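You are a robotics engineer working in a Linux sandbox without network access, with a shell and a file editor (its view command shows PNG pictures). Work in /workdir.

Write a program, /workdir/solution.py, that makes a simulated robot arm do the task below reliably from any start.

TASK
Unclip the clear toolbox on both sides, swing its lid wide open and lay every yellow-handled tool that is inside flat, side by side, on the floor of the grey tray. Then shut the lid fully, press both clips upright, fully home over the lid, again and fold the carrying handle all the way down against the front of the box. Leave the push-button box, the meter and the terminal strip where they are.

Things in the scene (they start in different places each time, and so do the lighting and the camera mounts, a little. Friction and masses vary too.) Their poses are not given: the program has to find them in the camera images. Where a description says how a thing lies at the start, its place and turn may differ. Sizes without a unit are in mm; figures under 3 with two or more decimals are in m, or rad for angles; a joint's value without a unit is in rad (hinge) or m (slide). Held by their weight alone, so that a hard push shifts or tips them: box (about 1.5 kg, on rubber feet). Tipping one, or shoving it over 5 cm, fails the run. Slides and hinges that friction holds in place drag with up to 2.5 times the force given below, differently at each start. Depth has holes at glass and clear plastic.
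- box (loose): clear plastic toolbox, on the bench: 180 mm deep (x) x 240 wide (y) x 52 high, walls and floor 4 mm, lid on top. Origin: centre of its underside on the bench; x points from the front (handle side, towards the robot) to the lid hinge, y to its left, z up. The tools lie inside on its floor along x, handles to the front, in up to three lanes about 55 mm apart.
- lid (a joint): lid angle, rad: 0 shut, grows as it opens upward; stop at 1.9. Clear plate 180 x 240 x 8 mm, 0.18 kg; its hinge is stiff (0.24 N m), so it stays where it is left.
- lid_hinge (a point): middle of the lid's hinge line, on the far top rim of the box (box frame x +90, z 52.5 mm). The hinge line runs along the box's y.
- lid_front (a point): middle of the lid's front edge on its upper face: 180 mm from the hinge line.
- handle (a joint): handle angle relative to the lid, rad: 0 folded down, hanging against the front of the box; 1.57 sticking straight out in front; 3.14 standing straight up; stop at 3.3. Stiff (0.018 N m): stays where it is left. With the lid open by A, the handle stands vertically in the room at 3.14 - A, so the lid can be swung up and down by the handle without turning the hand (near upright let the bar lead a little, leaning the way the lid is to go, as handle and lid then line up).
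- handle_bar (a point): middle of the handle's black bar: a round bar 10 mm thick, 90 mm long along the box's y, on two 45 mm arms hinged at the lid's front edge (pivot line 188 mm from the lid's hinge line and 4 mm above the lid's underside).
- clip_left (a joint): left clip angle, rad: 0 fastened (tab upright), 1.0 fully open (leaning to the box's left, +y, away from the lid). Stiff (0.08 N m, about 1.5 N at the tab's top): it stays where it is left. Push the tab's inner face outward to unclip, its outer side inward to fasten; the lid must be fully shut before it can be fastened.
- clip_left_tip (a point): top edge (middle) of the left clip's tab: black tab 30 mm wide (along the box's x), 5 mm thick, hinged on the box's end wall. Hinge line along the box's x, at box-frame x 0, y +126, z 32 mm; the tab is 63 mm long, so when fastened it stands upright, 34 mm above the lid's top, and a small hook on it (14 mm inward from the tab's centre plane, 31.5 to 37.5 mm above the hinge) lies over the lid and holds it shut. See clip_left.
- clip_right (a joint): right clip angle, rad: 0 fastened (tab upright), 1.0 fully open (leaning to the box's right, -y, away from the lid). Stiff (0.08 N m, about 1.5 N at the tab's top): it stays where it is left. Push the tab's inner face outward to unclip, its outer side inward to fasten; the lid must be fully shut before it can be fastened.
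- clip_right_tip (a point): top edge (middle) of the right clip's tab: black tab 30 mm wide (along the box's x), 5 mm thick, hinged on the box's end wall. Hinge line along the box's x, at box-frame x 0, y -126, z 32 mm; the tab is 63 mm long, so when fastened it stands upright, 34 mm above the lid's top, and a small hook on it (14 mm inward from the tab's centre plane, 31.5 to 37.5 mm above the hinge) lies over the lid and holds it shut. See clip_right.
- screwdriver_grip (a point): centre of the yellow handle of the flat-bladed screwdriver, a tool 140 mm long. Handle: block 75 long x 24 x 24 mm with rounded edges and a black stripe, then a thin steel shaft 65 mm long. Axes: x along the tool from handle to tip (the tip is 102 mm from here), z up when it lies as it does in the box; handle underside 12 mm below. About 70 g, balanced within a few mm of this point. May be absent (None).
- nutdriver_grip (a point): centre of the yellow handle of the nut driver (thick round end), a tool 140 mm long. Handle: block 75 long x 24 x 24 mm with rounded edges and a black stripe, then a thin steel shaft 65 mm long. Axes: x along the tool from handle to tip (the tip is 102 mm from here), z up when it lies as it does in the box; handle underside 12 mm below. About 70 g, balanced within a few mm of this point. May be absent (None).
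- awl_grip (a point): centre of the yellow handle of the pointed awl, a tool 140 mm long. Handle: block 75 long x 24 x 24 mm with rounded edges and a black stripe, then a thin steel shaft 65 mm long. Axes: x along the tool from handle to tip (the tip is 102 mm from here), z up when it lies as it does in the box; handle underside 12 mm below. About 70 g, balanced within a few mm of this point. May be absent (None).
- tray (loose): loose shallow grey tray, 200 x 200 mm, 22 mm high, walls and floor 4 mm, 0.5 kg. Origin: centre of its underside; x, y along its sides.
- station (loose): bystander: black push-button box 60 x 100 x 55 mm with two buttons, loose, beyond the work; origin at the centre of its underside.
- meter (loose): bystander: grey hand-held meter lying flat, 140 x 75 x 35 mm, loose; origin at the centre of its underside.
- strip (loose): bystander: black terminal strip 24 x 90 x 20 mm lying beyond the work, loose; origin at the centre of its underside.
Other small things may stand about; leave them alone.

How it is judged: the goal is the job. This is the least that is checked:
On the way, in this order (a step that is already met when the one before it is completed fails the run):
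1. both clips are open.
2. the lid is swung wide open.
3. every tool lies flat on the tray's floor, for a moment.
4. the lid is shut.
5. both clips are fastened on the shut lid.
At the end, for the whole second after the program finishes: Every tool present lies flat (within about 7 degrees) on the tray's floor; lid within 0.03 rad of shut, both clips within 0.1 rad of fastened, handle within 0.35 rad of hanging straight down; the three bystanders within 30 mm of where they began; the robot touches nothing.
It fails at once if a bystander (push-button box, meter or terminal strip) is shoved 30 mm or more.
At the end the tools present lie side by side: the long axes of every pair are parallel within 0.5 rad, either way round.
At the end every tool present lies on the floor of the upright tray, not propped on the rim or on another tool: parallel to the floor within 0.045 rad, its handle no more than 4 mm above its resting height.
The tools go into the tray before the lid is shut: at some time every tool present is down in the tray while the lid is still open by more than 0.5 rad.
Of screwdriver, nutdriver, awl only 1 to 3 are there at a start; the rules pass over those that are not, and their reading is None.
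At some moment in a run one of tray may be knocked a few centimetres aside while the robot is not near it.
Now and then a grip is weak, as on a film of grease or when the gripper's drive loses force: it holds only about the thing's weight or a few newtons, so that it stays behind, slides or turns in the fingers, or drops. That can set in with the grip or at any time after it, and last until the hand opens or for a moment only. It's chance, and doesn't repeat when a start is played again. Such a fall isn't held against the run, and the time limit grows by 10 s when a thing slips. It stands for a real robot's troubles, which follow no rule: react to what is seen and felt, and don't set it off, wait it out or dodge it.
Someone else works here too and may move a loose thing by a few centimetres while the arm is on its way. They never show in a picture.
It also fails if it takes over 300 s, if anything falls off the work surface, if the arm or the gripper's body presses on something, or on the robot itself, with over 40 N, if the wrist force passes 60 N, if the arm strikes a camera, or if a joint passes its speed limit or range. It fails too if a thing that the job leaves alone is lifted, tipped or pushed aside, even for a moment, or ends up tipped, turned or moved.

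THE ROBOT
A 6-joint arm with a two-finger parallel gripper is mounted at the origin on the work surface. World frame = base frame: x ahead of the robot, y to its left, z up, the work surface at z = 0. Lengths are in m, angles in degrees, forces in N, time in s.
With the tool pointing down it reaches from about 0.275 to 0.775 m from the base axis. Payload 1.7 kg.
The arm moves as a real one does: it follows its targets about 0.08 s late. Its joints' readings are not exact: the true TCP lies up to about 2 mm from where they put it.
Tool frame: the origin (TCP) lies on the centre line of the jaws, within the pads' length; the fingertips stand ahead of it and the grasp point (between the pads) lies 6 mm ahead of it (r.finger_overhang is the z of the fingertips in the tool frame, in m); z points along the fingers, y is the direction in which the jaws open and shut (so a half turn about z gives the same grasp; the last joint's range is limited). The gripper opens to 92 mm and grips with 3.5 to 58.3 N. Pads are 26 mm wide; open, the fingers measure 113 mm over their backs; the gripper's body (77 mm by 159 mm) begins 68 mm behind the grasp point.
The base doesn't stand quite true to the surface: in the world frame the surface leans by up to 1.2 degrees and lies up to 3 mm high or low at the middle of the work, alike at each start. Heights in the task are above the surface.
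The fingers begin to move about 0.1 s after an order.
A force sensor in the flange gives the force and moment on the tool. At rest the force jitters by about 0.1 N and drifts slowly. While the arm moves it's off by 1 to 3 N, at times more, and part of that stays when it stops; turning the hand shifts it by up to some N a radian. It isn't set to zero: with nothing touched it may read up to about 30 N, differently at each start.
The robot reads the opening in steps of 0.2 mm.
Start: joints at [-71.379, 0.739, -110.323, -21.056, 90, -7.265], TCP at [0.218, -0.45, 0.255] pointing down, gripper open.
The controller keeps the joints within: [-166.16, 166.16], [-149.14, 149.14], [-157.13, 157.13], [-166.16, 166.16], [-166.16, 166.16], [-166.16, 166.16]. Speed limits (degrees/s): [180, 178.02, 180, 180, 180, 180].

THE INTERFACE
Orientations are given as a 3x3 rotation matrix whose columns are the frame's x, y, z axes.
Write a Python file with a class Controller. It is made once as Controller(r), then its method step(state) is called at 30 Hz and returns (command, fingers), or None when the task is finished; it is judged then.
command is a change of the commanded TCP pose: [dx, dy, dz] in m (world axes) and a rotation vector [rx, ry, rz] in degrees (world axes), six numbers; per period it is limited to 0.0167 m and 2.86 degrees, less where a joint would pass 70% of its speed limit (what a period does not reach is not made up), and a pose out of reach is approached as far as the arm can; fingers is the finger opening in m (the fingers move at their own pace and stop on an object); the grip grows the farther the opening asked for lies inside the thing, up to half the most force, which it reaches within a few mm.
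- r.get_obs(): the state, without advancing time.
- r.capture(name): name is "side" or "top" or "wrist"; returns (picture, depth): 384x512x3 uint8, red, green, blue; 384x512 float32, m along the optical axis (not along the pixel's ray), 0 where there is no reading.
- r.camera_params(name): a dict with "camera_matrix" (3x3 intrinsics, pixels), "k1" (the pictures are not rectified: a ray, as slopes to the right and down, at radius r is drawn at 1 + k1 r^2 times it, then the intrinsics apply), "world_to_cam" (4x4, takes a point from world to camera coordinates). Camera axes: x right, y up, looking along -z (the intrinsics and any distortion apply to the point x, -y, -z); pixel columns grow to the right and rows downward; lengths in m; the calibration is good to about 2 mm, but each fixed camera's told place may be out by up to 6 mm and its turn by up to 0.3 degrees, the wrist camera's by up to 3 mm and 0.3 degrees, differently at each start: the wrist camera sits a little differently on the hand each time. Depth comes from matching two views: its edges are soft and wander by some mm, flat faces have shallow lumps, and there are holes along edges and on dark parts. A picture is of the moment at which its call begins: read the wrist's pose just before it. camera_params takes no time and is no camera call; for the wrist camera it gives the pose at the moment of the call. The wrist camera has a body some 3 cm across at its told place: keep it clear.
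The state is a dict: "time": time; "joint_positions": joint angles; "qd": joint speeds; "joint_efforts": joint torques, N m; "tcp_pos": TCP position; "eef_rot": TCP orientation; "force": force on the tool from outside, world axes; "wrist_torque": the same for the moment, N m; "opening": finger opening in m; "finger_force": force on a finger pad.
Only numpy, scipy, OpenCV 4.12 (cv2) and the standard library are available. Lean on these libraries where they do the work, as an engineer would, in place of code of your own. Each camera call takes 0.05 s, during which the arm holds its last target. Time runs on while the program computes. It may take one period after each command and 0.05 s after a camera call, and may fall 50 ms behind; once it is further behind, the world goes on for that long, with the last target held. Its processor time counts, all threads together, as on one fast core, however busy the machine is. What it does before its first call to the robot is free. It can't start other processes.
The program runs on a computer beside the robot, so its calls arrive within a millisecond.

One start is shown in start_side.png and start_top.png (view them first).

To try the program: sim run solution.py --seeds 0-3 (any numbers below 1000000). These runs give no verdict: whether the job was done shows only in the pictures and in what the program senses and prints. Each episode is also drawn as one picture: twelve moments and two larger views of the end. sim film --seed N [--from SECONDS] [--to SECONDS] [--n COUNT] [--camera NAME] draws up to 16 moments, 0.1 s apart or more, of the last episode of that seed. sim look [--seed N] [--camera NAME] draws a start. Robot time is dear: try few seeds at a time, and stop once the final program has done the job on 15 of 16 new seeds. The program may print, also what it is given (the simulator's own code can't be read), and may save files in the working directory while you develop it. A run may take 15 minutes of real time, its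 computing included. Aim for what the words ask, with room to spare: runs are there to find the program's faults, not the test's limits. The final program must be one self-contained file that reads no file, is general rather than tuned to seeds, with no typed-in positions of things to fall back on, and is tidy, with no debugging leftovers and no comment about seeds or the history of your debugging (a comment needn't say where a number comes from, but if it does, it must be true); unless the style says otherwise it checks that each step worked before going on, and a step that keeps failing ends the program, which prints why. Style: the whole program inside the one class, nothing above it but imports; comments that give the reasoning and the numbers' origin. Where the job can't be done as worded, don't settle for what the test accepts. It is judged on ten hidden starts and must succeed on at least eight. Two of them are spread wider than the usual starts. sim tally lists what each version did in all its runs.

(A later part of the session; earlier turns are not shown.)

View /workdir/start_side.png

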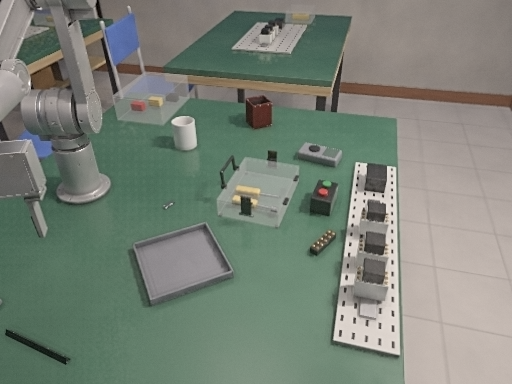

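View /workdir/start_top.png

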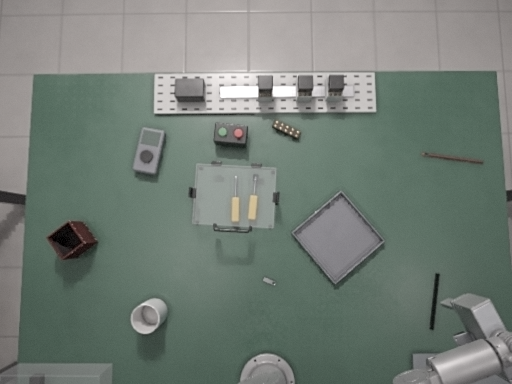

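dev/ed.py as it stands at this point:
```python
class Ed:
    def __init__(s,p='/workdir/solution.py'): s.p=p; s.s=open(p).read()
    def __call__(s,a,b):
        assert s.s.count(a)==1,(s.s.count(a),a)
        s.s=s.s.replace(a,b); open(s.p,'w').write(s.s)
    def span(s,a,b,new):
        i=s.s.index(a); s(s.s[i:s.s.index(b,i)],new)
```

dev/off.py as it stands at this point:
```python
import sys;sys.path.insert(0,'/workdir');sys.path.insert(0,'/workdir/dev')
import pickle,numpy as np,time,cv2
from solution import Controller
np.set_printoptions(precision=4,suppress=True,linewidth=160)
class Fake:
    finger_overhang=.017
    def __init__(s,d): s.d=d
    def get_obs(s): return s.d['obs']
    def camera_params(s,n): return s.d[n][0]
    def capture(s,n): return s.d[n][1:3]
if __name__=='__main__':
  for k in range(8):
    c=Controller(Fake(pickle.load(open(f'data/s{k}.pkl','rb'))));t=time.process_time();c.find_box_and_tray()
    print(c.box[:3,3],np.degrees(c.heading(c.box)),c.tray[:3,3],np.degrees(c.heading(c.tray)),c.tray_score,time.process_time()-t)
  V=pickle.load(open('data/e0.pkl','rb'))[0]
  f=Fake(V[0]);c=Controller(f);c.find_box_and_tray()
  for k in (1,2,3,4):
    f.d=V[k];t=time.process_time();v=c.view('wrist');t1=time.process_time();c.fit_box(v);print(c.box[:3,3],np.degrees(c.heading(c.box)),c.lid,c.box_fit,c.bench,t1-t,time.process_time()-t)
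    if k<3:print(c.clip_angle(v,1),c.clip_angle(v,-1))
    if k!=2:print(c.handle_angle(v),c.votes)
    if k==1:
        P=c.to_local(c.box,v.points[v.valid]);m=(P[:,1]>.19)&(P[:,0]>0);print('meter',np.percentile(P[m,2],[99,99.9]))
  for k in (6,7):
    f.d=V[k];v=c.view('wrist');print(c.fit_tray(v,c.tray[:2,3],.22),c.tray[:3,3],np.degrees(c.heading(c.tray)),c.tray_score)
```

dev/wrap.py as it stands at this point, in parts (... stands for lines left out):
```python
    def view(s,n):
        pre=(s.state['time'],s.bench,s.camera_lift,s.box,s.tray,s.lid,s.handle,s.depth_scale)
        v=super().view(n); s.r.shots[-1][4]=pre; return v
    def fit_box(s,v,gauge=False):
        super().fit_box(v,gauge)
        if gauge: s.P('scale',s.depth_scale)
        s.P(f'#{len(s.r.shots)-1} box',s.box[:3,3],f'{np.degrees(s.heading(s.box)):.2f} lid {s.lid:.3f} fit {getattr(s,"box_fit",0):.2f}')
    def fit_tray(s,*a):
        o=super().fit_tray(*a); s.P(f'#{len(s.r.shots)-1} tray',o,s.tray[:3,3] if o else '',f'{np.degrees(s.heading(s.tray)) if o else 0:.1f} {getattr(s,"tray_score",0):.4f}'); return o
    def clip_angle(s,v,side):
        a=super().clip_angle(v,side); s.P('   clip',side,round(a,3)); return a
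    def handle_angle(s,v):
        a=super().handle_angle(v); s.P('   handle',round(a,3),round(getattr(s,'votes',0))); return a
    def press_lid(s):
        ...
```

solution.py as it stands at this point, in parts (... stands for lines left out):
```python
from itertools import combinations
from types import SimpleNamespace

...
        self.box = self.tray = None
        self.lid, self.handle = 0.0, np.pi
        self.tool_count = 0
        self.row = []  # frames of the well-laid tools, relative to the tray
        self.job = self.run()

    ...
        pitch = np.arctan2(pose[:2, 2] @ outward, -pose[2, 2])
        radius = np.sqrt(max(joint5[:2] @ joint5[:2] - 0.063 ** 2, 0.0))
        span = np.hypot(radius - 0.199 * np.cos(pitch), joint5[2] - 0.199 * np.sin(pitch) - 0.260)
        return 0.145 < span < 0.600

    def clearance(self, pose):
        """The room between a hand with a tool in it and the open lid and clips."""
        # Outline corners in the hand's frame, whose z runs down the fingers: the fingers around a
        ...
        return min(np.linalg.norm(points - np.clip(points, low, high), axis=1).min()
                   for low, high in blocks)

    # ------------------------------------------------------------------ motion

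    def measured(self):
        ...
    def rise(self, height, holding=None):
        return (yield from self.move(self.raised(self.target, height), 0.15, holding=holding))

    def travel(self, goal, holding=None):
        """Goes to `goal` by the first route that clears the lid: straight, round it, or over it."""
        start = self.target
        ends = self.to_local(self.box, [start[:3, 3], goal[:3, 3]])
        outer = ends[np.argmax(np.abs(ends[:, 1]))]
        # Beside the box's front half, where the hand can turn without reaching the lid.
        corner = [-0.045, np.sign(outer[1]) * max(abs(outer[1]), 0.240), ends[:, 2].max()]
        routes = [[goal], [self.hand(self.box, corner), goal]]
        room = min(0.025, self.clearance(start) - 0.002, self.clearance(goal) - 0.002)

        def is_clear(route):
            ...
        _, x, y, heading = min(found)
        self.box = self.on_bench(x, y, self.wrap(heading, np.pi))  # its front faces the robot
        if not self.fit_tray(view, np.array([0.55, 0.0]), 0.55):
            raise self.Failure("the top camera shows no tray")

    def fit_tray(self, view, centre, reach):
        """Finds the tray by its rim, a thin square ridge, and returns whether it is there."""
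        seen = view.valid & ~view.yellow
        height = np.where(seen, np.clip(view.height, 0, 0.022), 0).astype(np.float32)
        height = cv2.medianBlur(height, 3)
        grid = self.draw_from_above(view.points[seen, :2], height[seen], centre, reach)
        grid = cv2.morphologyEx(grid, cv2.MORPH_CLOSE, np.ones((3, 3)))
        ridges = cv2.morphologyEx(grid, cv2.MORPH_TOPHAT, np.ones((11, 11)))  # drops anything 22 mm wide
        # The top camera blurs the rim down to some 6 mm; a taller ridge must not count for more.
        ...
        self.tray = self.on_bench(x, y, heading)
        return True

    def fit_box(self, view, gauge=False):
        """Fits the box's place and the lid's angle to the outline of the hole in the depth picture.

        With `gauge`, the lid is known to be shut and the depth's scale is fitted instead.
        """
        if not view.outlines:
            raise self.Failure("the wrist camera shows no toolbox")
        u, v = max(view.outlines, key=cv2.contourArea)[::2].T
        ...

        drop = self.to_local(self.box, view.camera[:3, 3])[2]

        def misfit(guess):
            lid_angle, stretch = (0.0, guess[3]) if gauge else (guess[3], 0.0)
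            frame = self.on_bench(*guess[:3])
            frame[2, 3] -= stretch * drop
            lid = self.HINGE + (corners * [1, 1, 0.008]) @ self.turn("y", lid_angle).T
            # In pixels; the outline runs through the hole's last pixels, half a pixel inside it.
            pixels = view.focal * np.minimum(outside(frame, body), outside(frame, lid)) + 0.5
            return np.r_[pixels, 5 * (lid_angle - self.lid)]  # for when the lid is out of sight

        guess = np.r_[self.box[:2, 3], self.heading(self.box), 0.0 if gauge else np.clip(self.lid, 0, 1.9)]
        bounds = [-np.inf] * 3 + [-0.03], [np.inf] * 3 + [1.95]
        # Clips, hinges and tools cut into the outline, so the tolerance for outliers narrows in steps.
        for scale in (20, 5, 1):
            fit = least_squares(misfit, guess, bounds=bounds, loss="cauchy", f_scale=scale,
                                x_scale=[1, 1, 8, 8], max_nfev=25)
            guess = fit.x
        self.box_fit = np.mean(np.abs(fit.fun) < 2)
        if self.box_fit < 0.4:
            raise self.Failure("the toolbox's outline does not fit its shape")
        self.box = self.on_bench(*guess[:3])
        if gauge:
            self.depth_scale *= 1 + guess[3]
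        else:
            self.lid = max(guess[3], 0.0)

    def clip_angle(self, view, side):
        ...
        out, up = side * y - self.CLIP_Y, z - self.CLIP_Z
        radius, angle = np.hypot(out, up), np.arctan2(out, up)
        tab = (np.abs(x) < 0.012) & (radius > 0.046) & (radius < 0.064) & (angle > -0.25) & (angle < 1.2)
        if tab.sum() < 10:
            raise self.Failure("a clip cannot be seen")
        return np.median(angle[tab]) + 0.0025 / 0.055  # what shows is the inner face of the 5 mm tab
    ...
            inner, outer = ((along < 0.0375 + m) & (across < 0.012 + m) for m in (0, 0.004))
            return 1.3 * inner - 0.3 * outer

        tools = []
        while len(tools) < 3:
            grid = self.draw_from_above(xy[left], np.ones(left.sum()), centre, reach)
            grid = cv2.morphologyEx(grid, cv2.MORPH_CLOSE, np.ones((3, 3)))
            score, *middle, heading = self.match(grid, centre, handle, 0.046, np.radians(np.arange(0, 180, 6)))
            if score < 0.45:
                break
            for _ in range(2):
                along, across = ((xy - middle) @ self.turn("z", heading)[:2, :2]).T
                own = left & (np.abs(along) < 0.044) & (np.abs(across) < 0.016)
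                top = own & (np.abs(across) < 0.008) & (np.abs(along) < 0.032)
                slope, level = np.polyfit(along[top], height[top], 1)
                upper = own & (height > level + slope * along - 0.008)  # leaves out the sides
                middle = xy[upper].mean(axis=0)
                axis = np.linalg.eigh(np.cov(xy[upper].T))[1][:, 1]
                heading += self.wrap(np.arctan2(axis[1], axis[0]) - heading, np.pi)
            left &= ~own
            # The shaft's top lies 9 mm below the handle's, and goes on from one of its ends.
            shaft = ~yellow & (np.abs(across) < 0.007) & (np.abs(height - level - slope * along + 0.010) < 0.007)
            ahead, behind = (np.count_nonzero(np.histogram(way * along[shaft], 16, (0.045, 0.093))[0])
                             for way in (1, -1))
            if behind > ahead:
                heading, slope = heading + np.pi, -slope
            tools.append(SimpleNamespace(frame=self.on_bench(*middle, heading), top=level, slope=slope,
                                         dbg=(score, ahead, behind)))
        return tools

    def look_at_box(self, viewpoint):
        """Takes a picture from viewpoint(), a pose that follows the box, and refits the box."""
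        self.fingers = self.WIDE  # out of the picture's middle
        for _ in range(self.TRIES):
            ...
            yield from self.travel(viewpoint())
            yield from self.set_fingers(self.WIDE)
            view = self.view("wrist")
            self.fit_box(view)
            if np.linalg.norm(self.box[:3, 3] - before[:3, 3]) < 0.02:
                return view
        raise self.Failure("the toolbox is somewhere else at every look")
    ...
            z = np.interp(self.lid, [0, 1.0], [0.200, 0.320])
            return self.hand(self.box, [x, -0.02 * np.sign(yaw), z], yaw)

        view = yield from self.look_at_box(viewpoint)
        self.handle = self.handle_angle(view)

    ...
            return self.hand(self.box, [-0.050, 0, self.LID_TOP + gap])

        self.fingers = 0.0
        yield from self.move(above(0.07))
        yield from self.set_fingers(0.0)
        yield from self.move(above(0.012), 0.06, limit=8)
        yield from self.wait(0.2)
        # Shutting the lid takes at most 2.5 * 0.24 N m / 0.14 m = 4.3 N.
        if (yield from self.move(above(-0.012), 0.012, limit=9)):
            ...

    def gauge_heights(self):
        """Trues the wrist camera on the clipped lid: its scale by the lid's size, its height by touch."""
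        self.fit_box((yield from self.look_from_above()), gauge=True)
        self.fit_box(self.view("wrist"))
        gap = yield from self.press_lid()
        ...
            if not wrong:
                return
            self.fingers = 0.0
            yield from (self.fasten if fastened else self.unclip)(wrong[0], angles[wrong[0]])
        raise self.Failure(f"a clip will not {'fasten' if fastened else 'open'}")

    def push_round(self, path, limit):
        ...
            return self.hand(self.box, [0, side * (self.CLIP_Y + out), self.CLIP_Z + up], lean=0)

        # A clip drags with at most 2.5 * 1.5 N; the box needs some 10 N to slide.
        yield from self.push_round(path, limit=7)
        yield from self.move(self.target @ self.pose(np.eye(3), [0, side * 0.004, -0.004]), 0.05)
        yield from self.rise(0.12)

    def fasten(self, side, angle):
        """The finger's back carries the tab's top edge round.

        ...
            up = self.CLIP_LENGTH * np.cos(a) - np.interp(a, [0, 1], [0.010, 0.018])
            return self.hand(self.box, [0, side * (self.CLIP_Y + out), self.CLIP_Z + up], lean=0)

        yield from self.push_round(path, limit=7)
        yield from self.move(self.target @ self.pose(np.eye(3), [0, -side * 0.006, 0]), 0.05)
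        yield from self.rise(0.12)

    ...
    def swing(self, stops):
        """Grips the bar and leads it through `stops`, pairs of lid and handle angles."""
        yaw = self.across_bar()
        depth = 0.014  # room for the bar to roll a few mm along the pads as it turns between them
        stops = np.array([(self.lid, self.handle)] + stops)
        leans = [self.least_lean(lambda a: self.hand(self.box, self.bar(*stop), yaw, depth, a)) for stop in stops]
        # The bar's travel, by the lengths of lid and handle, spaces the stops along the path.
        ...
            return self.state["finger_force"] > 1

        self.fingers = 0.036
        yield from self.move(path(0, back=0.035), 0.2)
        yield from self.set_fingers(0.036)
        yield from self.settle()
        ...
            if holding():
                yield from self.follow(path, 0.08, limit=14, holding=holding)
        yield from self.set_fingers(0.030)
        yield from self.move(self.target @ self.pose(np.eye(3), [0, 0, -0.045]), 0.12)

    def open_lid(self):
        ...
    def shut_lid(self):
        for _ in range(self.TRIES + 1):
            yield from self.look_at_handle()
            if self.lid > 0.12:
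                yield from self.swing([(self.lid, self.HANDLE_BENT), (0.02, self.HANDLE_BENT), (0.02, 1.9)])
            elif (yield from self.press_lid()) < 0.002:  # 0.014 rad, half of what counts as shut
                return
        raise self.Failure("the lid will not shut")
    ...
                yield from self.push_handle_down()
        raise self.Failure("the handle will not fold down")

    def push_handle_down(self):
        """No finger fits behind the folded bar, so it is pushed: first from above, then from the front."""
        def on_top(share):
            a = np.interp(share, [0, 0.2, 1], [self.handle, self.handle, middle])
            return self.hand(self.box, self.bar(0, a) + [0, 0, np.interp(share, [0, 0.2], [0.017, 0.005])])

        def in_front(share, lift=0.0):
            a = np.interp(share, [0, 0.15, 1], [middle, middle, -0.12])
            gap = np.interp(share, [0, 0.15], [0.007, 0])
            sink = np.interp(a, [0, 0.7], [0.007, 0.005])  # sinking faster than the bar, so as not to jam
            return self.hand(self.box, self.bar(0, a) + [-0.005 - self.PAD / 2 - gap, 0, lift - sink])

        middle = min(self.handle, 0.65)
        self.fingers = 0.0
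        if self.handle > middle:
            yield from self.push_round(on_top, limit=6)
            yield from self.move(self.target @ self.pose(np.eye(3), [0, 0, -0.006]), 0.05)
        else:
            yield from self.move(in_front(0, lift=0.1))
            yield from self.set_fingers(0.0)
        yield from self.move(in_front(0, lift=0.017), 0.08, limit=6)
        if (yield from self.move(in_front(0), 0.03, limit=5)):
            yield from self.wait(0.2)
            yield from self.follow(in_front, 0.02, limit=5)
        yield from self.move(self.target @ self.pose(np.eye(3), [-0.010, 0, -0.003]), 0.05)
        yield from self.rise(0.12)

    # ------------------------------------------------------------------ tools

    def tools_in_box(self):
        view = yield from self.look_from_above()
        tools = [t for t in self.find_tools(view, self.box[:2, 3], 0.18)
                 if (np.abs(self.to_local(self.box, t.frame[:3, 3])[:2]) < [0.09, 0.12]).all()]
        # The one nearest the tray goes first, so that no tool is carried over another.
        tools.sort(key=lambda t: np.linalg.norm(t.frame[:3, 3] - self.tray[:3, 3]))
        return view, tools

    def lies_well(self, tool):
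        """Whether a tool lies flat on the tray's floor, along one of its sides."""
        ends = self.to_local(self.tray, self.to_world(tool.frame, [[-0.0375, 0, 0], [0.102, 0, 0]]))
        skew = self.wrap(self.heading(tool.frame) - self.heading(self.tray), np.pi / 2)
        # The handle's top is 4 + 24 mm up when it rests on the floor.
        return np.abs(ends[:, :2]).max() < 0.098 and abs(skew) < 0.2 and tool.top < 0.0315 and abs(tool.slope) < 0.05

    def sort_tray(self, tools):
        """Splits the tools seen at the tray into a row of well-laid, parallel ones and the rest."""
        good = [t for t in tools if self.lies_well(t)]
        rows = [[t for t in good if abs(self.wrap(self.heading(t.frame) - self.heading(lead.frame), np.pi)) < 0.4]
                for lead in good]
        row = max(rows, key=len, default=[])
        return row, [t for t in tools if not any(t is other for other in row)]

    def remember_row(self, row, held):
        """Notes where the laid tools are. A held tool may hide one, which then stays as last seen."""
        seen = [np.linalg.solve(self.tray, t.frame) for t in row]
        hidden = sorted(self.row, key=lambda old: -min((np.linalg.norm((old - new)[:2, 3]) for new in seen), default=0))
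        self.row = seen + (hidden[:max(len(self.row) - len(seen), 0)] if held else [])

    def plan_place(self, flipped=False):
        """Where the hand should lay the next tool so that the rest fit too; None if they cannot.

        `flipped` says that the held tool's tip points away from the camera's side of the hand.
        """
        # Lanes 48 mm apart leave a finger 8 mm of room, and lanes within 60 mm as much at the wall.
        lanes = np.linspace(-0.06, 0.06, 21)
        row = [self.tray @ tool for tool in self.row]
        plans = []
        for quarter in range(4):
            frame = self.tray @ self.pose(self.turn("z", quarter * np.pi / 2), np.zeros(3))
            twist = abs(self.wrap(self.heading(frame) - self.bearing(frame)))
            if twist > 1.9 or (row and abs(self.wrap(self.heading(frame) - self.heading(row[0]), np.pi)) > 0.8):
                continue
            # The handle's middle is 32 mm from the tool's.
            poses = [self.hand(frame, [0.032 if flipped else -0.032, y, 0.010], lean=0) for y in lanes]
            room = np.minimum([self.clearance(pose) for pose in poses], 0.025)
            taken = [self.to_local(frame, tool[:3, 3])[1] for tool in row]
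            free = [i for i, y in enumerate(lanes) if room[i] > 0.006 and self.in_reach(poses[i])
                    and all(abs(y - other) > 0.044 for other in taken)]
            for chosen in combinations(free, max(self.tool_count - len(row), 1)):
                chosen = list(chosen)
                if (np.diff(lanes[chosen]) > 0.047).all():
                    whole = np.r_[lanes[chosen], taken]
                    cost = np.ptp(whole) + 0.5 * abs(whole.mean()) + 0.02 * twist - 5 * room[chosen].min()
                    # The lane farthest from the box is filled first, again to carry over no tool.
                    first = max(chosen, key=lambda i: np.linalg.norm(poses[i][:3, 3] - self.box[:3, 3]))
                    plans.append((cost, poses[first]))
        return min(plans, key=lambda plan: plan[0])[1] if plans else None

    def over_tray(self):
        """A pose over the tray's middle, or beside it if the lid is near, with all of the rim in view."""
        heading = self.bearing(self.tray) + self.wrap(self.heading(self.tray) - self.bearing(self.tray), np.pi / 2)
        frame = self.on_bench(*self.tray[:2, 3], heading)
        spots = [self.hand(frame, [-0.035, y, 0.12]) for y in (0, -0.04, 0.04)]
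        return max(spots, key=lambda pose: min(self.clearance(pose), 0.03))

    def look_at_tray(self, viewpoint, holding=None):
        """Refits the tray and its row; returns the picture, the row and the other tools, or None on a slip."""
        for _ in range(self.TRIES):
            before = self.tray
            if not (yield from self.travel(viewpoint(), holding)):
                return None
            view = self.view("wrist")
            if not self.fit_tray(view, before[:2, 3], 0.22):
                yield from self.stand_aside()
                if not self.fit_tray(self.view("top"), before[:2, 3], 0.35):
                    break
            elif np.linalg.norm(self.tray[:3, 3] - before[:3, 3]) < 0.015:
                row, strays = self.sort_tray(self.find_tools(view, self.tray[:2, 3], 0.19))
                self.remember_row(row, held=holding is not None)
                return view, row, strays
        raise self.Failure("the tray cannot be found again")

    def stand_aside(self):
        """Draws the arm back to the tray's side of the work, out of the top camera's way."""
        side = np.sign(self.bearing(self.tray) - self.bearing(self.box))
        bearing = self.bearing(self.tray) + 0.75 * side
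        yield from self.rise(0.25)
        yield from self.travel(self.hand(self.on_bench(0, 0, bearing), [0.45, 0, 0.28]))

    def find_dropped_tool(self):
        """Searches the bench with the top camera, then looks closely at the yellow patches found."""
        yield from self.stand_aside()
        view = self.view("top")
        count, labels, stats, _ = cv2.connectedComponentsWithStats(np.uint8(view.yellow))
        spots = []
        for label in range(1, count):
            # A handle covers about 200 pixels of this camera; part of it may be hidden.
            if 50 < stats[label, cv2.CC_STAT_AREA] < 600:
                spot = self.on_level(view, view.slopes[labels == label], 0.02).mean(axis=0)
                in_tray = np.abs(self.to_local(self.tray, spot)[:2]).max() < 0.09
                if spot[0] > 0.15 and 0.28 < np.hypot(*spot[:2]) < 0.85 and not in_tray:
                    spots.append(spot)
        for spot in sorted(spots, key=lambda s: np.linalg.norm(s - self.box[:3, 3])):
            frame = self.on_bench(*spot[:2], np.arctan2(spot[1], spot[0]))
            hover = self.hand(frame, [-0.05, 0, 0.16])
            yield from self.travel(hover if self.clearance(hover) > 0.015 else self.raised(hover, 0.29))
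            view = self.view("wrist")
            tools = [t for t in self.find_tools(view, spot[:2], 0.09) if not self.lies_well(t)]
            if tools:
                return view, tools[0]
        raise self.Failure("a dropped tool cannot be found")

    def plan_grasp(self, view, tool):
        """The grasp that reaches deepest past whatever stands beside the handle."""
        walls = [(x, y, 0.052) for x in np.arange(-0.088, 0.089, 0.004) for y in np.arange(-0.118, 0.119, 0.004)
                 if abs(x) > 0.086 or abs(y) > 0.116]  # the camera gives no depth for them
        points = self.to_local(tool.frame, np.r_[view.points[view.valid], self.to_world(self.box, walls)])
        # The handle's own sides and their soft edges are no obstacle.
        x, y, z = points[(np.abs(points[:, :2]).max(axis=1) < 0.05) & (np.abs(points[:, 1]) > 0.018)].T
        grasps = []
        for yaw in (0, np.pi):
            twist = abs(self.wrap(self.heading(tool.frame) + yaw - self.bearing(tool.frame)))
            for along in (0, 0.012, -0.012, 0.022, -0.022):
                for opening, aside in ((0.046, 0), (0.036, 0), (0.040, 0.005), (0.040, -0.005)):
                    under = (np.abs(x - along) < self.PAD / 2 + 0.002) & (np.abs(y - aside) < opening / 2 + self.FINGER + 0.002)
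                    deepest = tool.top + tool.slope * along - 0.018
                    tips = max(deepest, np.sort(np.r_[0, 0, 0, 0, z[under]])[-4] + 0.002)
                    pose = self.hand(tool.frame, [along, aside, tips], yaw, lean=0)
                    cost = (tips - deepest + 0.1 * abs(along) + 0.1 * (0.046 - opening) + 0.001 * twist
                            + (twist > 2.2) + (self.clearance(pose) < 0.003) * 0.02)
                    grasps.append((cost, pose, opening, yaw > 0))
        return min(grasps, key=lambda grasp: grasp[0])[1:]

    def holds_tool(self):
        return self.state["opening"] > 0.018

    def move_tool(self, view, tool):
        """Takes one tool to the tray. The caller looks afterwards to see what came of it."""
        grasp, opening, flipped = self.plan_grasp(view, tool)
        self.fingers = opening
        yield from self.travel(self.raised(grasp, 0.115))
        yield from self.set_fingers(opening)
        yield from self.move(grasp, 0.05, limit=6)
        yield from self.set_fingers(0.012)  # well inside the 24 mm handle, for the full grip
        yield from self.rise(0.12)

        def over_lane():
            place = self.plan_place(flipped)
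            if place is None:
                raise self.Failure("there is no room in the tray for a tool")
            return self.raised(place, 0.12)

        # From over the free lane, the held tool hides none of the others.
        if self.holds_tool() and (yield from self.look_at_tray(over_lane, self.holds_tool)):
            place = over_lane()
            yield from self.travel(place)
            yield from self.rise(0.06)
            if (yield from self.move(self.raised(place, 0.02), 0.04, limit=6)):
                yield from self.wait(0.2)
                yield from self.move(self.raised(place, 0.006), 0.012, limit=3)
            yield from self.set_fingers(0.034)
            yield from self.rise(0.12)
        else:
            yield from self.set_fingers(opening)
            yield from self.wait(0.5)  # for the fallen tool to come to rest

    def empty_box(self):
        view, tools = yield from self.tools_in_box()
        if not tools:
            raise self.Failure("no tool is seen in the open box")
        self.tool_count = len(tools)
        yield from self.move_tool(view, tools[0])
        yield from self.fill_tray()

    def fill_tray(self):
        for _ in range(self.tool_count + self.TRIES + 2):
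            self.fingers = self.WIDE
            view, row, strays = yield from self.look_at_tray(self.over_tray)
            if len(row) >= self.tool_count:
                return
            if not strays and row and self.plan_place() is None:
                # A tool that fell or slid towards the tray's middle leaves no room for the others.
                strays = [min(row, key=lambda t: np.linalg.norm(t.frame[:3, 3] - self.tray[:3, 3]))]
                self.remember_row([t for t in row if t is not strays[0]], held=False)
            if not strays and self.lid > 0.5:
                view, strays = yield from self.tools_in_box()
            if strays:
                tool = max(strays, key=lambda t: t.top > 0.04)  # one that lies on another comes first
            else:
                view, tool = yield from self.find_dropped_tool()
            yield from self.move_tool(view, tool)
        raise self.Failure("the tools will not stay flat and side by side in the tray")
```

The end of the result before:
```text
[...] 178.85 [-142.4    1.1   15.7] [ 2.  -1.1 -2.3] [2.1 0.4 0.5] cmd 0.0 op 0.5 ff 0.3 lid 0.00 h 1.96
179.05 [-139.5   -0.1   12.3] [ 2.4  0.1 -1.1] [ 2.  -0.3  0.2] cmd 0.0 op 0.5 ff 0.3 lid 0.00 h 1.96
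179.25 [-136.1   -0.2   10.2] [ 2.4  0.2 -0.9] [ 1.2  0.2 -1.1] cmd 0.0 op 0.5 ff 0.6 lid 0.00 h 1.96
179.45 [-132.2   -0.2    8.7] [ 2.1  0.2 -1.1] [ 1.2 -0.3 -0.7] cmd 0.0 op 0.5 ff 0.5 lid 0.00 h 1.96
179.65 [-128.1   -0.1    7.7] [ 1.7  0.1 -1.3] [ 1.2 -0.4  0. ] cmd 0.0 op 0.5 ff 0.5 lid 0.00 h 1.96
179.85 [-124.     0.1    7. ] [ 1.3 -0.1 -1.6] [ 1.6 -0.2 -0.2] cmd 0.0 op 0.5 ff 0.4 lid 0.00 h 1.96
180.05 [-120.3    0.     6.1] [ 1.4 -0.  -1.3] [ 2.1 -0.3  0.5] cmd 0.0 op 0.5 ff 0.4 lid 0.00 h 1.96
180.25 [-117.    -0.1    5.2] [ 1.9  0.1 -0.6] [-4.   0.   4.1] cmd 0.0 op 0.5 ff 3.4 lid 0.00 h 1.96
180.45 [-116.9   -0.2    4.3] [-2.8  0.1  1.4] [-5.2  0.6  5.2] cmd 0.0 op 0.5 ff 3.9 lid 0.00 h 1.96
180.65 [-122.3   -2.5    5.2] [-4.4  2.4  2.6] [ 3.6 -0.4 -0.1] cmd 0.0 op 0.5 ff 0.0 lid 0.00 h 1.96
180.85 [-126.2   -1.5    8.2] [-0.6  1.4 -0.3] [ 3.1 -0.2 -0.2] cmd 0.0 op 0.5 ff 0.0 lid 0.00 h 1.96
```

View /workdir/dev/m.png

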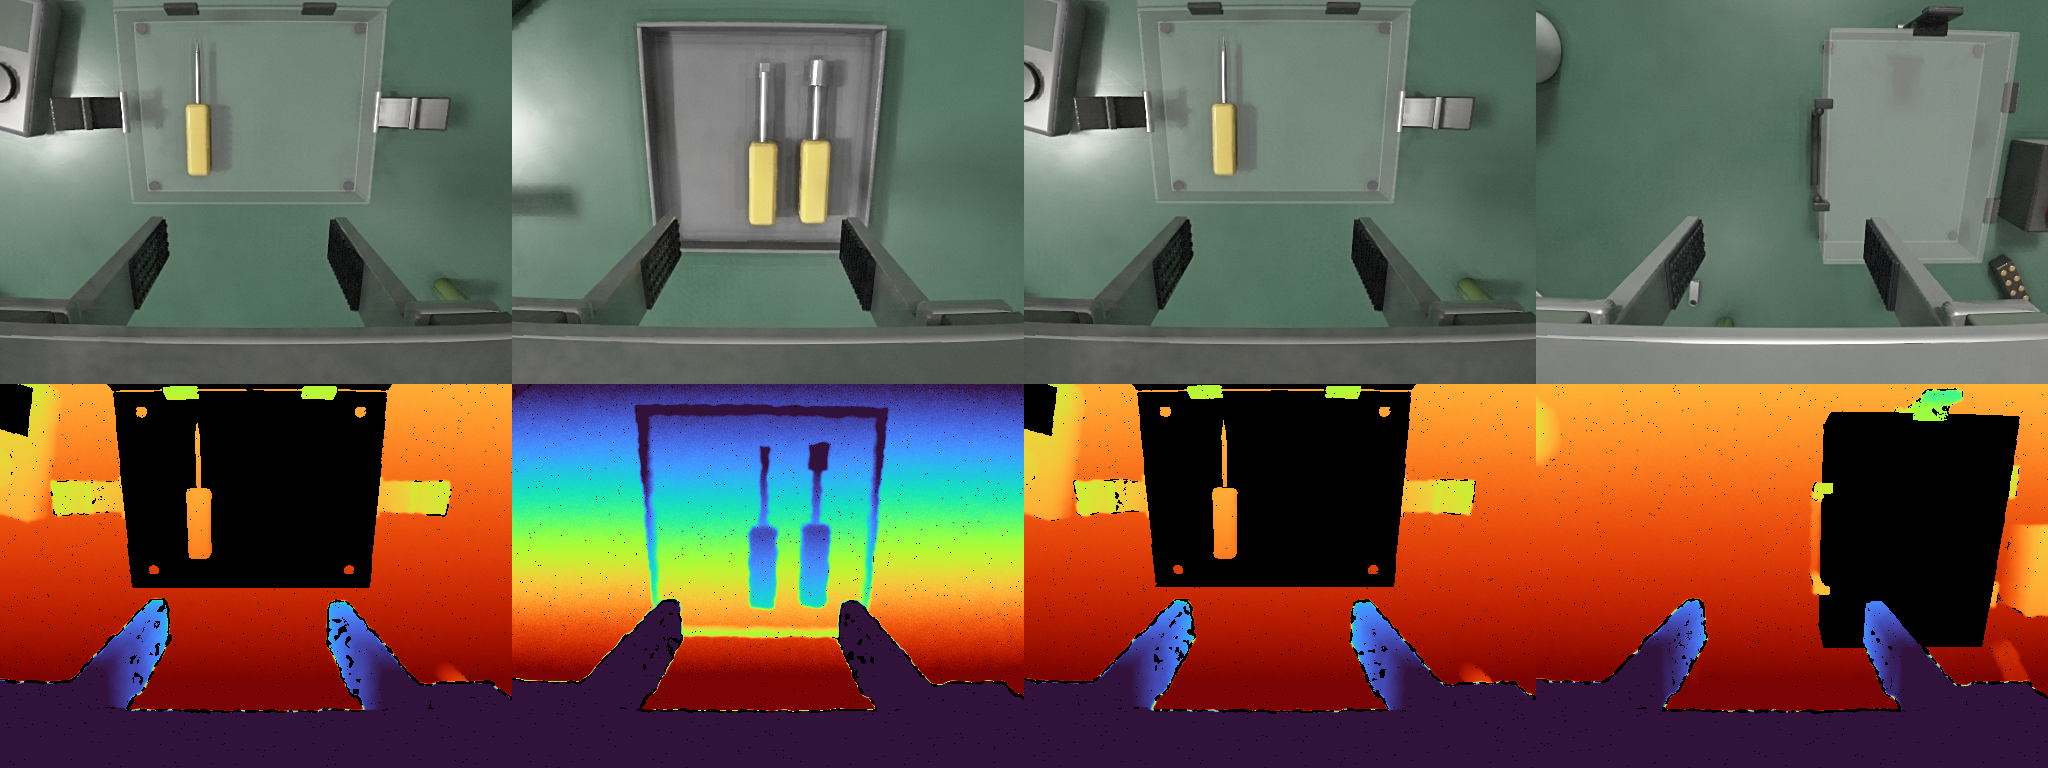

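```bash
cd /workdir/dev; python3 - <<'E'
from ed import Ed
e=Ed()
# ---- state
e('''        self.row = []  # frames''','''        self.other_yellow = []  # yellow things that stood about at the start
        self.row = []  # frames''')
e('return 0.145 < span < 0.600','return 0.138 < span < 0.600')
e.span('    def clearance(self, pose):','    # ------------------------------------------------------------------ motion','''    def clearance(self, pose, shafts=(1, -1)):
        """The room between the hand and the lid and clips, with a tool's shaft along its +x and/or -x."""
        def outline(x, y, z):
            return [(a, b, z) for a in np.linspace(-x, x, 3) for b in np.linspace(-y, y, 7)]

        # In the hand's frame, whose z runs down the fingers: fingers round a handle, body, camera, shaft.
        points = (outline(0.013, 0.033, 0.0) + outline(0.038, 0.080, -0.079)
                  + [(0.088, y, -0.160) for y in (-0.012, 0.020)]
                  + [(way * x, 0, 0) for way in shafts for x in np.linspace(-0.038, 0.102, 8)])
        points = self.to_local(self.box, self.to_world(pose, points))
        points[:, 1] = np.abs(points[:, 1])
        if self.lid > 0.5:  # blocks round an open clip, the open lid and its handle
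            blocks = [([-0.015, 0.120, 0], [0.015, 0.182, 0.070]),
                      ([0.085, 0, 0], [0.142, 0.120, 0.240]),
                      ([0.120, 0, 0], [0.180, 0.055, 0.265])]
        else:  # and round a fastened clip
            blocks = [([-0.015, 0.110, 0], [0.015, 0.130, 0.096])]
        return min(np.linalg.norm(points - np.clip(points, low, high), axis=1).min() for low, high in blocks)

    def in_box(self, point):
        return (np.abs(self.to_local(self.box, point)[:2]) < [0.09, 0.12]).all()

    def in_tray(self, point, margin=0.0):
        return np.abs(self.to_local(self.tray, point)[:2]).max() < 0.09 + margin

''')
e('''        routes = [[goal], [self.hand(self.box, corner), goal]]
''','''        step = self.raised((start, goal)[np.argmin(ends[:, 2])], ends[:, 2].max())
        routes = [[goal], [step, goal], [self.hand(self.box, corner), goal]]
''')
e('"""Goes to `goal` by the first route that clears the lid: straight, round it, or over it."""','"""Goes to `goal` by the first route that clears the lid: straight, in a step, round it or over it."""')
e('''            raise self.Failure("the top camera shows no tray")
''','''            raise self.Failure("the top camera shows no tray")
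        self.other_yellow = [spot for spot in self.yellow_spots(view) if not self.in_box(spot)]

    def yellow_spots(self, view):
        """Where the top camera shows yellow patches as large as a handle (200 pixels) or a part of one."""
        count, labels, stats, _ = cv2.connectedComponentsWithStats(np.uint8(view.yellow))
        return [self.on_level(view, view.slopes[labels == label], 0.02).mean(axis=0)
                for label in range(1, count) if 50 < stats[label, cv2.CC_STAT_AREA] < 600]
''')
e.span('    def fit_box(self, view, gauge=False):','        if not view.outlines','''    def fit_box(self, view, also=None):
        """Fits the box's place to the outline of the hole in the depth picture.

        `also` names one more unknown: the "lid" angle, or the depth's "scale".
        """
''')
e.span('        def misfit(guess):','    def clip_angle','''        def misfit(guess):
            frame = self.on_bench(*guess[:3])
            frame[2, 3] -= drop * guess[3] if also == "scale" else 0
            lid = corners * [1, 1, 0.008] @ self.turn("y", guess[3] if also == "lid" else self.lid).T
            # In pixels; the outline runs through the hole's last pixels, half a pixel inside it.
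            return view.focal * np.minimum(outside(frame, body), outside(frame, self.HINGE + lid)) + 0.5

        guess = np.r_[self.box[:2, 3], self.heading(self.box), self.lid if also == "lid" else 0.0]
        bounds = [-np.inf] * 3 + [-0.03], [np.inf] * 3 + [1.95]
        # Clips and hinges cut into the outline, so the tolerance for outliers narrows in steps.
        for scale in (20, 5, 1):
            fit = least_squares(misfit, guess, bounds=bounds, loss="cauchy", f_scale=scale,
                                x_scale=[1, 1, 8, 8], max_nfev=25)
            guess = fit.x
        self.box_fit = np.mean(np.abs(fit.fun) < 2)
        if self.box_fit < 0.4:
            raise self.Failure("the toolbox's outline does not fit its shape")
        self.box = self.on_bench(*guess[:3])
        if also == "scale":
            self.depth_scale *= 1 + guess[3]
        elif also == "lid":
            self.lid = max(guess[3], 0.0)

''')
e('''        if tab.sum() < 10:''','''        self.tab_count = tab.sum()
        if tab.sum() < 10:''')
e.span('        tools = []\n        while len(tools) < 3:','    def look_at_box','''        tools = []
        for _ in range(4):
            grid = self.draw_from_above(xy[left], np.ones(left.sum()), centre, reach)
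            grid = cv2.morphologyEx(grid, cv2.MORPH_CLOSE, np.ones((3, 3)))
            score, *middle, heading = self.match(grid, centre, handle, 0.046, np.radians(np.arange(0, 180, 6)))
            if score < 0.45:
                break
            for _ in range(2):  # refines the match by the moments of the handle's upper face
                along, across = ((xy - middle) @ self.turn("z", heading)[:2, :2]).T
                own = left & (np.abs(along) < 0.044) & (np.abs(across) < 0.016)
                top = own & (np.abs(across) < 0.008) & (np.abs(along) < 0.032)
                slope, level = np.polyfit(along[top], height[top], 1)
                upper = own & (height > level + slope * along - 0.008)
                middle = xy[upper].mean(axis=0)
                axis = np.linalg.eigh(np.cov(xy[upper].T))[1][:, 1]
                heading += self.wrap(np.arctan2(axis[1], axis[0]) - heading, np.pi)
            left &= ~own
            # The shaft's top lies some 10 mm below the handle's, and goes on from one of its ends.
            shaft = ~yellow & (np.abs(across) < 0.007) & (np.abs(height - level - slope * along + 0.010) < 0.007)
            ahead, behind = (np.count_nonzero(np.histogram(way * along[shaft], 16, (0.045, 0.093))[0])
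                             for way in (1, -1))
            if behind > ahead:
                heading, slope = heading + np.pi, -slope
            frame = self.on_bench(*middle, heading)
            tools.append(SimpleNamespace(frame=frame, place=frame[:3, 3], heading=heading, top=level, slope=slope,
                                         dbg=(score, ahead, behind)))
        return tools

''')
e('def look_at_box(self, viewpoint):','def look_at_box(self, viewpoint, also=None):')
e('''            self.fit_box(view)
''','''            self.fit_box(view, also)
''')
e('yield from self.look_at_box(viewpoint)','yield from self.look_at_box(viewpoint, also="lid")')
e('gauge=True)','also="scale")')
e('yield from self.move(above(0.07))','yield from self.move(above(0.09))')
e('''        yield from self.move(above(0.012), 0.06, limit=8)
''','''        yield from self.move(above(0.010), 0.08, limit=8)
''')
e('''            yield from (self.fasten if fastened else self.unclip)(wrong[0], angles[wrong[0]])
''','''            side = wrong[0]
            yield from self.fasten(side, angles[side], view) if fastened else self.unclip(side, angles[side])
''')
e.span('    def fasten(self, side, angle):','        yield from self.push_round(path, limit=7)\n        yield from self.move(self.target @ self.pose(np.eye(3), [0, -side','''    def fasten(self, side, angle, view):
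        """The finger's back carries the tab's top edge round.

        The finger climbs a little faster than the edge, so that friction lifts the tab; against a
        finger that only moved inward, the leaning tab would jam.
        """
        # If something tall stands beyond the open clip, the finger takes the tab's other half.
        x, y, z = self.to_local(self.box, view.points[view.valid]).T
        tall = x[(side * y > 0.194) & (side * y < 0.218) & (z > 0.047)]
        shift = min((0, -0.015, 0.015), key=lambda s: np.count_nonzero(np.abs(tall - s) < 0.018) // 20)

        def path(share):
            a = np.interp(share, [0, 0.12, 0.62, 1], [angle, angle, min(angle, 0.12), -0.14])  # slowly to the stop
            gap = np.interp(share, [0, 0.12], [0.009, 0])
            out = self.CLIP_LENGTH * np.sin(a) + 0.0025 * np.cos(a) + self.FINGER + gap
            up = self.CLIP_LENGTH * np.cos(a) - np.interp(a, [0, 1], [0.009, 0.016])
            return self.hand(self.box, [shift, side * (self.CLIP_Y + out), self.CLIP_Z + up], lean=0)

''')
e('''        depth = 0.014  # room for the bar to roll a few mm along the pads as it turns between them
''','''        depth = 0.018  # the bar rolls up to 12 mm towards the fingertips as it turns between the pads
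''')
e('path(0, back=0.035)','path(0, back=0.038)')
e('[0, 0, -0.045]), 0.12)','[0, 0, -0.048]), 0.12)')
e('''            if self.lid > 0.12:
                yield from self.swing([(self.lid, self.HANDLE_BENT), (0.02, self.HANDLE_BENT), (0.02, 1.9)])
''','''            if self.lid > 0.2:
                # The swing stops short of the rim, as the bar's rolling leaves the lid ahead of the
                # hand, and tips the handle forward, ready to be pressed down.
                yield from self.swing([(self.lid, self.HANDLE_BENT), (0.1, self.HANDLE_BENT), (0.1, 1.95)])
''')
e.span('    def push_handle_down','    # ------------------------------------------------------------------ tools','''    def push_handle_down(self):
        """No finger fits behind the folded bar, so it is pushed: first from above, then from the front."""
        middle = min(self.handle, 0.65)
        ahead = np.array([-0.005 - self.PAD / 2, 0, 0])  # of a finger that touches the bar's front
        leans = [self.least_lean(lambda a: self.hand(self.box, self.bar(0, angle) + ahead - [0.007, 0, 0], lean=a))
                 for angle in (0.65, 0.0)]

        def at(angle, offset):
            lean = np.interp(angle, [0, 0.65], leans[::-1])
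            corner = self.PAD / 2 * abs(np.sin(lean))  # by which leaning lowers the fingertip's edge
            return self.hand(self.box, self.bar(0, angle) + offset + [0, 0, corner], lean=lean)

        def on_top(share):
            angle = np.interp(share, [0, 0.2, 1], [self.handle, self.handle, middle])
            return at(angle, [0, 0, np.interp(share, [0, 0.2], [0.017, 0.005])])

        def in_front(share, lift=0.0):
            angle = np.interp(share, [0, 0.15, 0.6, 1], [middle, middle, min(middle, 0.1), -0.13])
            gap = np.interp(share, [0, 0.15], [0.007, 0])
            return at(angle, ahead + [-gap, 0, lift - 0.0055])

        self.fingers = 0.0
        if self.handle > middle:
            yield from self.push_round(on_top, limit=6)
            yield from self.back_off([0, 0, -0.006])
        else:
            yield from self.move(in_front(0, lift=0.1))
            yield from self.set_fingers(0.0)
        yield from self.move(in_front(0, lift=0.017), 0.06, limit=6)
        if (yield from self.move(in_front(0), 0.03, limit=5)):
            yield from self.wait(0.2)
            yield from self.follow(in_front, 0.018, limit=5)
        yield from self.back_off([-0.010, 0, -0.003])
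        yield from self.rise(0.12)

''')
e('yield from self.move(self.target @ self.pose(np.eye(3), [0, side * 0.004, -0.004]), 0.05)','yield from self.back_off([0, side * 0.004, -0.004])')
e('yield from self.move(self.target @ self.pose(np.eye(3), [0, -side * 0.006, 0]), 0.05)','yield from self.back_off([0, -side * 0.006, 0])')
e('yield from self.move(self.target @ self.pose(np.eye(3), [0, 0, -0.048]), 0.12)','yield from self.back_off([0, 0, -0.048])')
e('''    def travel(self, goal''','''    def back_off(self, offset):
        """Moves by `offset` in the hand's own axes."""
        yield from self.move(self.target @ self.pose(np.eye(3), offset), 0.1)

    def travel(self, goal''')
i=e.s.index('    def tools_in_box(self):')
e(e.s[i:],'''    def tools_in_box(self):
        view = yield from self.look_from_above()
        tools = [tool for tool in self.find_tools(view, self.box[:2, 3], 0.18) if self.in_box(tool.place)]
        # One that lies on another goes first, then the one nearest the tray: no tool is carried over another.
        tools.sort(key=lambda tool: (tool.top < 0.04, np.linalg.norm(tool.place - self.tray[:3, 3])))
        return view, tools

    def lies_well(self, tool):
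        """Whether a tool lies flat on the tray's floor, where its handle's top is 4 + 24 mm up."""
        return self.in_tray(tool.place) and tool.top < 0.031 and abs(tool.slope) < 0.035

    def sort_tray(self, tools):
        """Splits the tools at the tray into a row of well-laid, parallel ones and the rest."""
        def largest_row(good):
            rows = [[t for t in good if abs(self.wrap(t.heading - lead.heading, np.pi)) < 0.2] for lead in good]
            return max(rows, key=len, default=[])

        flat = [tool for tool in tools if self.lies_well(tool)]
        row = largest_row(flat)
        if len(row) < self.tool_count:  # more will be laid along a side of the tray, and must match
            row = largest_row([t for t in flat if abs(self.wrap(t.heading - self.heading(self.tray), np.pi / 2)) < 0.13])
        return row, [t for t in tools if self.in_tray(t.place, 0.04) and not any(t is laid for laid in row)]

    def remember_row(self, row, held):
        """Notes where the laid tools are. A held tool may hide one, which then stays as last seen."""
        seen = [np.linalg.solve(self.tray, tool.frame) for tool in row]
        self.row.sort(key=lambda old: -min((np.linalg.norm((old - new)[:2, 3]) for new in seen), default=0))
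        self.row = seen + (self.row[:max(len(self.row) - len(seen), 0)] if held else [])

    def plan_place(self, count, grip=-0.032):
        """Where the hand should lay the first of `count` more tools; None if they do not all fit.

        `grip` is the fingers' place along the hand's x, from the tool's middle, which is 32 mm
        from the handle's.
        """
        # Lanes 48 mm apart leave a finger 8 mm of room, and lanes within 60 mm as much at the wall.
        lanes = np.linspace(-0.06, 0.06, 21)
        row = [self.tray @ tool for tool in self.row]
        plans = []
        for quarter, slide in product(range(4), (0, -0.015, 0.015)):
            frame = self.tray @ self.pose(self.turn("z", quarter * np.pi / 2), np.zeros(3))
            twist = abs(self.wrap(self.heading(frame) - self.bearing(frame)))
            if twist > 2.2 or (row and abs(self.wrap(self.heading(frame) - self.heading(row[0]), np.pi)) > 0.8):
                continue
            poses = [self.hand(frame, [grip + slide, y, 0.010], lean=0) for y in lanes]
            room = np.minimum([self.clearance(pose, [-np.sign(grip)]) for pose in poses], 0.025)
            taken = [self.to_local(frame, tool[:3, 3])[1] for tool in row]
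            free = [i for i, y in enumerate(lanes)
                    if room[i] > 0.005 and self.in_reach(poses[i]) and all(abs(y - t) > 0.044 for t in taken)]
            for chosen in combinations(free, count):
                if all(b - a >= 8 for a, b in zip(chosen, chosen[1:])):
                    chosen = list(chosen)
                    whole = np.r_[lanes[chosen], taken]
                    cost = np.ptp(whole) + 0.5 * abs(whole.mean()) + abs(slide) + 0.02 * twist - 3 * room[chosen].min()
                    # The lane farthest from the box is filled first, again to carry over no tool.
                    first = max(chosen, key=lambda i: np.linalg.norm(poses[i][:3, 3] - self.box[:3, 3]))
                    plans.append((cost, poses[first]))
        return min(plans, key=lambda plan: plan[0])[1] if plans else None

    def over_tray(self):
        """A pose over the tray's middle, or beside it if the lid is near, with all of the rim in view."""
        heading = self.bearing(self.tray) + self.wrap(self.heading(self.tray) - self.bearing(self.tray), np.pi / 2)
        frame = self.on_bench(*self.tray[:2, 3], heading)
        spots = [self.hand(frame, [-0.035, y, 0.12]) for y in (0, -0.04, 0.04, -0.08, 0.08)]
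        return max(spots, key=lambda pose: min(self.clearance(pose), 0.03))

    def look_at_tray(self, viewpoint, holding=None):
        """Refits the tray and its row; returns the row and the ill-laid tools, or None on a slip."""
        for _ in range(self.TRIES):
            before = self.tray
            if not (yield from self.travel(viewpoint(), holding)):
                return None
            view = self.view("wrist")
            if not self.fit_tray(view, before[:2, 3], 0.24):
                yield from self.stand_aside()
                if not self.fit_tray(self.view("top"), before[:2, 3], 0.35):
                    break
            elif np.linalg.norm(self.tray[:3, 3] - before[:3, 3]) < 0.015:
                row, strays = self.sort_tray(self.find_tools(view, self.tray[:2, 3], 0.19))
                self.remember_row(row, held=holding is not None)
                return row, strays
        raise self.Failure("the tray cannot be found again")

    def stand_aside(self):
        """Swings the arm out past the tray, where it hides none of the work from the top camera."""
        bearing = self.bearing(self.tray) + 0.75 * np.sign(self.bearing(self.tray) - self.bearing(self.box))
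        yield from self.rise(0.22)
        yield from self.travel(self.hand(self.on_bench(0, 0, bearing), [0.45, 0, 0.26]))

    def look_closely(self, spot):
        """Puts the wrist camera over `spot`; returns the picture and the tool there, if there is one."""
        frame = self.on_bench(*spot[:2], np.arctan2(spot[1], spot[0]))
        hovers = [self.hand(frame, [x, 0, z]) for x, z in ((-0.06, 0.13), (-0.10, 0.15), (-0.06, 0.29))]
        yield from self.travel(max(hovers, key=lambda pose: min(self.clearance(pose), 0.02)))
        view = self.view("wrist")
        tools = [t for t in self.find_tools(view, spot[:2], 0.12) if np.linalg.norm((t.place - spot)[:2]) < 0.04]
        return view, min(tools, key=lambda tool: np.linalg.norm(tool.place - spot), default=None)

    def find_dropped_tool(self):
        """Looks closely at each yellow patch that is new on the bench."""
        yield from self.stand_aside()
        for spot in self.yellow_spots(self.view("top")):
            new = all(np.linalg.norm(spot - old) > 0.03 for old in self.other_yellow)
            if new and spot[0] > 0.15 and 0.28 < np.hypot(*spot[:2]) < 0.85 and not self.in_tray(spot):
                view, tool = yield from self.look_closely(spot)
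                if tool:
                    return view, tool
        return None, None

    def plan_grasp(self, view, tool):
        """The grasp that reaches deepest past whatever stands beside the handle.

        Returns the hand's pose, the fingers' opening, and the `grip` that plan_place asks for.
        """
        walls = [(x, y, 0.052) for x in np.linspace(-0.088, 0.088, 89) for y in (-0.118, 0.118)]
        walls += [(x, y, 0.052) for y in np.linspace(-0.118, 0.118, 119) for x in (-0.088, 0.088)]
        points = self.to_local(tool.frame, np.r_[view.points[view.valid], self.to_world(self.box, walls)])
        # The handle's own sides and their soft edges are no obstacle.
        x, y, z = points[(np.abs(points[:, :2]).max(axis=1) < 0.05) & (np.abs(points[:, 1]) > 0.017)].T
        gaps = (0.046, 0), (0.036, 0), (0.040, 0.005), (0.040, -0.005)
        grasps = []
        for way, along, (opening, aside) in product((1, -1), (0, 0.012, -0.012, 0.022, -0.022), gaps):
            under = (np.abs(x - along) < self.PAD / 2 + 0.002) & (np.abs(y - aside) < opening / 2 + self.FINGER + 0.002)
            deepest = tool.top + tool.slope * along - 0.018
            tips = max(deepest, np.sort(np.r_[np.zeros(4), z[under]])[-4] + 0.002)  # three strays are noise
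            pose = self.hand(tool.frame, [along, aside, tips], np.pi * (way < 0), lean=0)
            twist = abs(self.wrap(self.heading(pose) - self.bearing(pose)))
            cost = (tips - deepest + 0.1 * abs(along) + 0.1 * (0.046 - opening) + 0.001 * twist
                    + (twist > 2.2) + 0.02 * (self.clearance(pose, []) < 0.003))
            grasps.append((cost, pose, opening, way * (along - 0.032)))
        return min(grasps, key=lambda grasp: grasp[0])[1:]

    def holds_tool(self):
        return self.state["opening"] > 0.018

    def move_tool(self, view, tool):
        """Takes one tool to the tray. The caller looks afterwards to see what came of it."""
        grasp, opening, grip = self.plan_grasp(view, tool)
        self.fingers = opening
        yield from self.travel(self.raised(grasp, 0.115))
        yield from self.set_fingers(opening)
        yield from self.move(grasp, 0.05, limit=6)
        yield from self.set_fingers(0.012)  # well inside the 24 mm handle, for the full grip
        yield from self.rise(0.12)

        def over_lane():
            for count in range(max(self.tool_count - len(self.row), 1), 0, -1):
                place = self.plan_place(count, grip)
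                if place is not None:
                    return self.raised(place, 0.12)
            raise self.Failure("there is no room in the tray for a tool")

        # From over the free lane, the held tool hides none of the others.
        if self.holds_tool() and (yield from self.look_at_tray(over_lane, self.holds_tool)):
            place = over_lane()
            down = yield from self.travel(place, self.holds_tool)
            # Ever more slowly, until the tool is felt to land; the floor is due at a height of 0.014.
            for height, speed, limit in ((0.06, 0.1, 8), (0.02, 0.04, 6), (0.006, 0.012, 3)):
                if down:
                    down = yield from self.move(self.raised(place, height), speed, limit, self.holds_tool)
                    yield from self.wait(0.15)
        yield from self.set_fingers(0.034)
        yield from self.rise(0.12)

    def empty_box(self):
        view, tools = yield from self.tools_in_box()
        if not tools:
            raise self.Failure("no tool is seen in the open box")
        self.tool_count = len(tools)
        yield from self.move_tool(view, tools[0])
        yield from self.fill_tray()

    def fill_tray(self):
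        """Fetches tools from wherever they lie until the tray's row is complete."""
        for _ in range(self.tool_count + self.TRIES + 1):
            self.fingers = self.WIDE
            row, strays = yield from self.look_at_tray(self.over_tray)
            missing = self.tool_count - len(row)
            if missing <= 0:
                return
            if row and not strays and self.plan_place(missing) is None:
                # A tool that fell or slid towards the tray's middle leaves no room for the others.
                strays = [min(row, key=lambda tool: np.linalg.norm(tool.place - self.tray[:3, 3]))]
                self.remember_row([tool for tool in row if tool is not strays[0]], held=False)
            tool = None
            if strays:  # the topmost first
                view, tool = yield from self.look_closely(max(strays, key=lambda stray: stray.top).place)
            elif self.lid > 0.5:
                view, tools = yield from self.tools_in_box()
                tool = tools[0] if tools else None
            if not tool:
                view, tool = yield from self.find_dropped_tool()
            if tool:
                yield from self.move_tool(view, tool)
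        raise self.Failure(f"{missing} tool(s) cannot be found, or will not lie flat and side by side in the tray")
''')
e('from itertools import combinations','from itertools import combinations, product')
w=Ed('wrap.py')
w('''def fit_box(s,v,gauge=False):
        super().fit_box(v,gauge)
        if gauge:''','''def fit_box(s,v,also=None):
        super().fit_box(v,also)
        if also=='scale':''')
w("round(a,3)); return a\n    def handle","round(a,3),getattr(s,'tab_count','')); return a\n    def handle")
w("        s.log=[];","        s.log=[]; s.n_move=0;")
E
cat > t2.py <<'E'
from off import *
class F2:
    finger_overhang=.017
    def __init__(s,S,L): s.S=S;s.L=L;s.k=0
    def get_obs(s): return s.L[0][0]
    def camera_params(s,n): return s.S[s.k][1] if s.S[s.k][0]==n else next(x[1] for x in s.S if x[0]==n)
    def capture(s,n): return s.S[s.k][2:4]
def load(n):
    S,L=pickle.load(open(f'/workdir/data/r{n}.pkl','rb'));f=F2(S,L);c=Controller(f)
    def at(k):
        f.k=k;_,c.bench,c.camera_lift,c.box,c.tray,c.lid,c.handle,c.depth_scale=S[k][4];return c.view(S[k][0])
    return c,at,S,L
if __name__=='__main__':
    c,at,S,L=load(4);rng=np.random.default_rng(0)
    for k,also in ((1,None),(5,None),(6,'lid'),(7,'lid'),(8,None),(21,'lid')):
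        v=at(k);c.lid=min(c.lid,1.81);c.fit_box(v,also);B=c.box.copy();lid=c.lid;bad=0
        for i in range(20):
            a=rng.uniform(0,7);c.box=c.on_bench(B[0,3]+.06*np.cos(a),B[1,3]+.06*np.sin(a),c.heading(B)+rng.uniform(-.25,.25))
            if also:c.lid=np.clip(lid+rng.uniform(-.4,.4),0,1.9)
            try:c.fit_box(v,also);bad+=np.abs(c.box-B).max()>.005 or abs(c.lid-lid)>.02
            except c.Failure: bad+=100
        print(k,lid,bad)
    v=at(5);c.fit_box(v);print(c.clip_angle(v,1),c.tab_count)
    v=at(3);c.fit_box(v);print(c.clip_angle(v,1),c.tab_count,c.clip_angle(v,-1),c.tab_count)
    v=at(8);c.lid=1.8;T=c.find_tools(v,c.box[:2,3],.18);c.tool_count=3
    t=time.process_time();print(c.plan_grasp(v,T[0]),time.process_time()-t)
    t=time.process_time();print(c.plan_place(3),time.process_time()-t)
    v=at(0);c.find_box_and_tray();print(c.other_yellow)
E
cd ..; OMP_NUM_THREADS=1 python3 dev/t2.py
```

```text
1 0.0 0
5 0.0 0
6 0.0024307853721434614 1
7 1.809971126410224 1
8 1.8099706777335873 0
21 0.01072539666706041 1
0.9998308460707118 557
0.01674345305062286 420 0.019765807766066054 478
(array([[ 0.9811, -0.1934, -0.0101,  0.5432],
       [-0.1935, -0.9811, -0.0086,  0.0749],
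       [-0.0082,  0.0104, -0.9999,  0.0112],
       [ 0.    ,  0.    ,  0.    ,  1.    ]]), 0.046, -0.032) 0.029683166999999955
[[ 0.9744 -0.2249 -0.0037  0.4401]
 [-0.225  -0.9744 -0.0044 -0.2975]
 [-0.0026  0.0051 -1.      0.0151]
 [ 0.      0.      0.      1.    ]] 0.0668251350000002
[]
```

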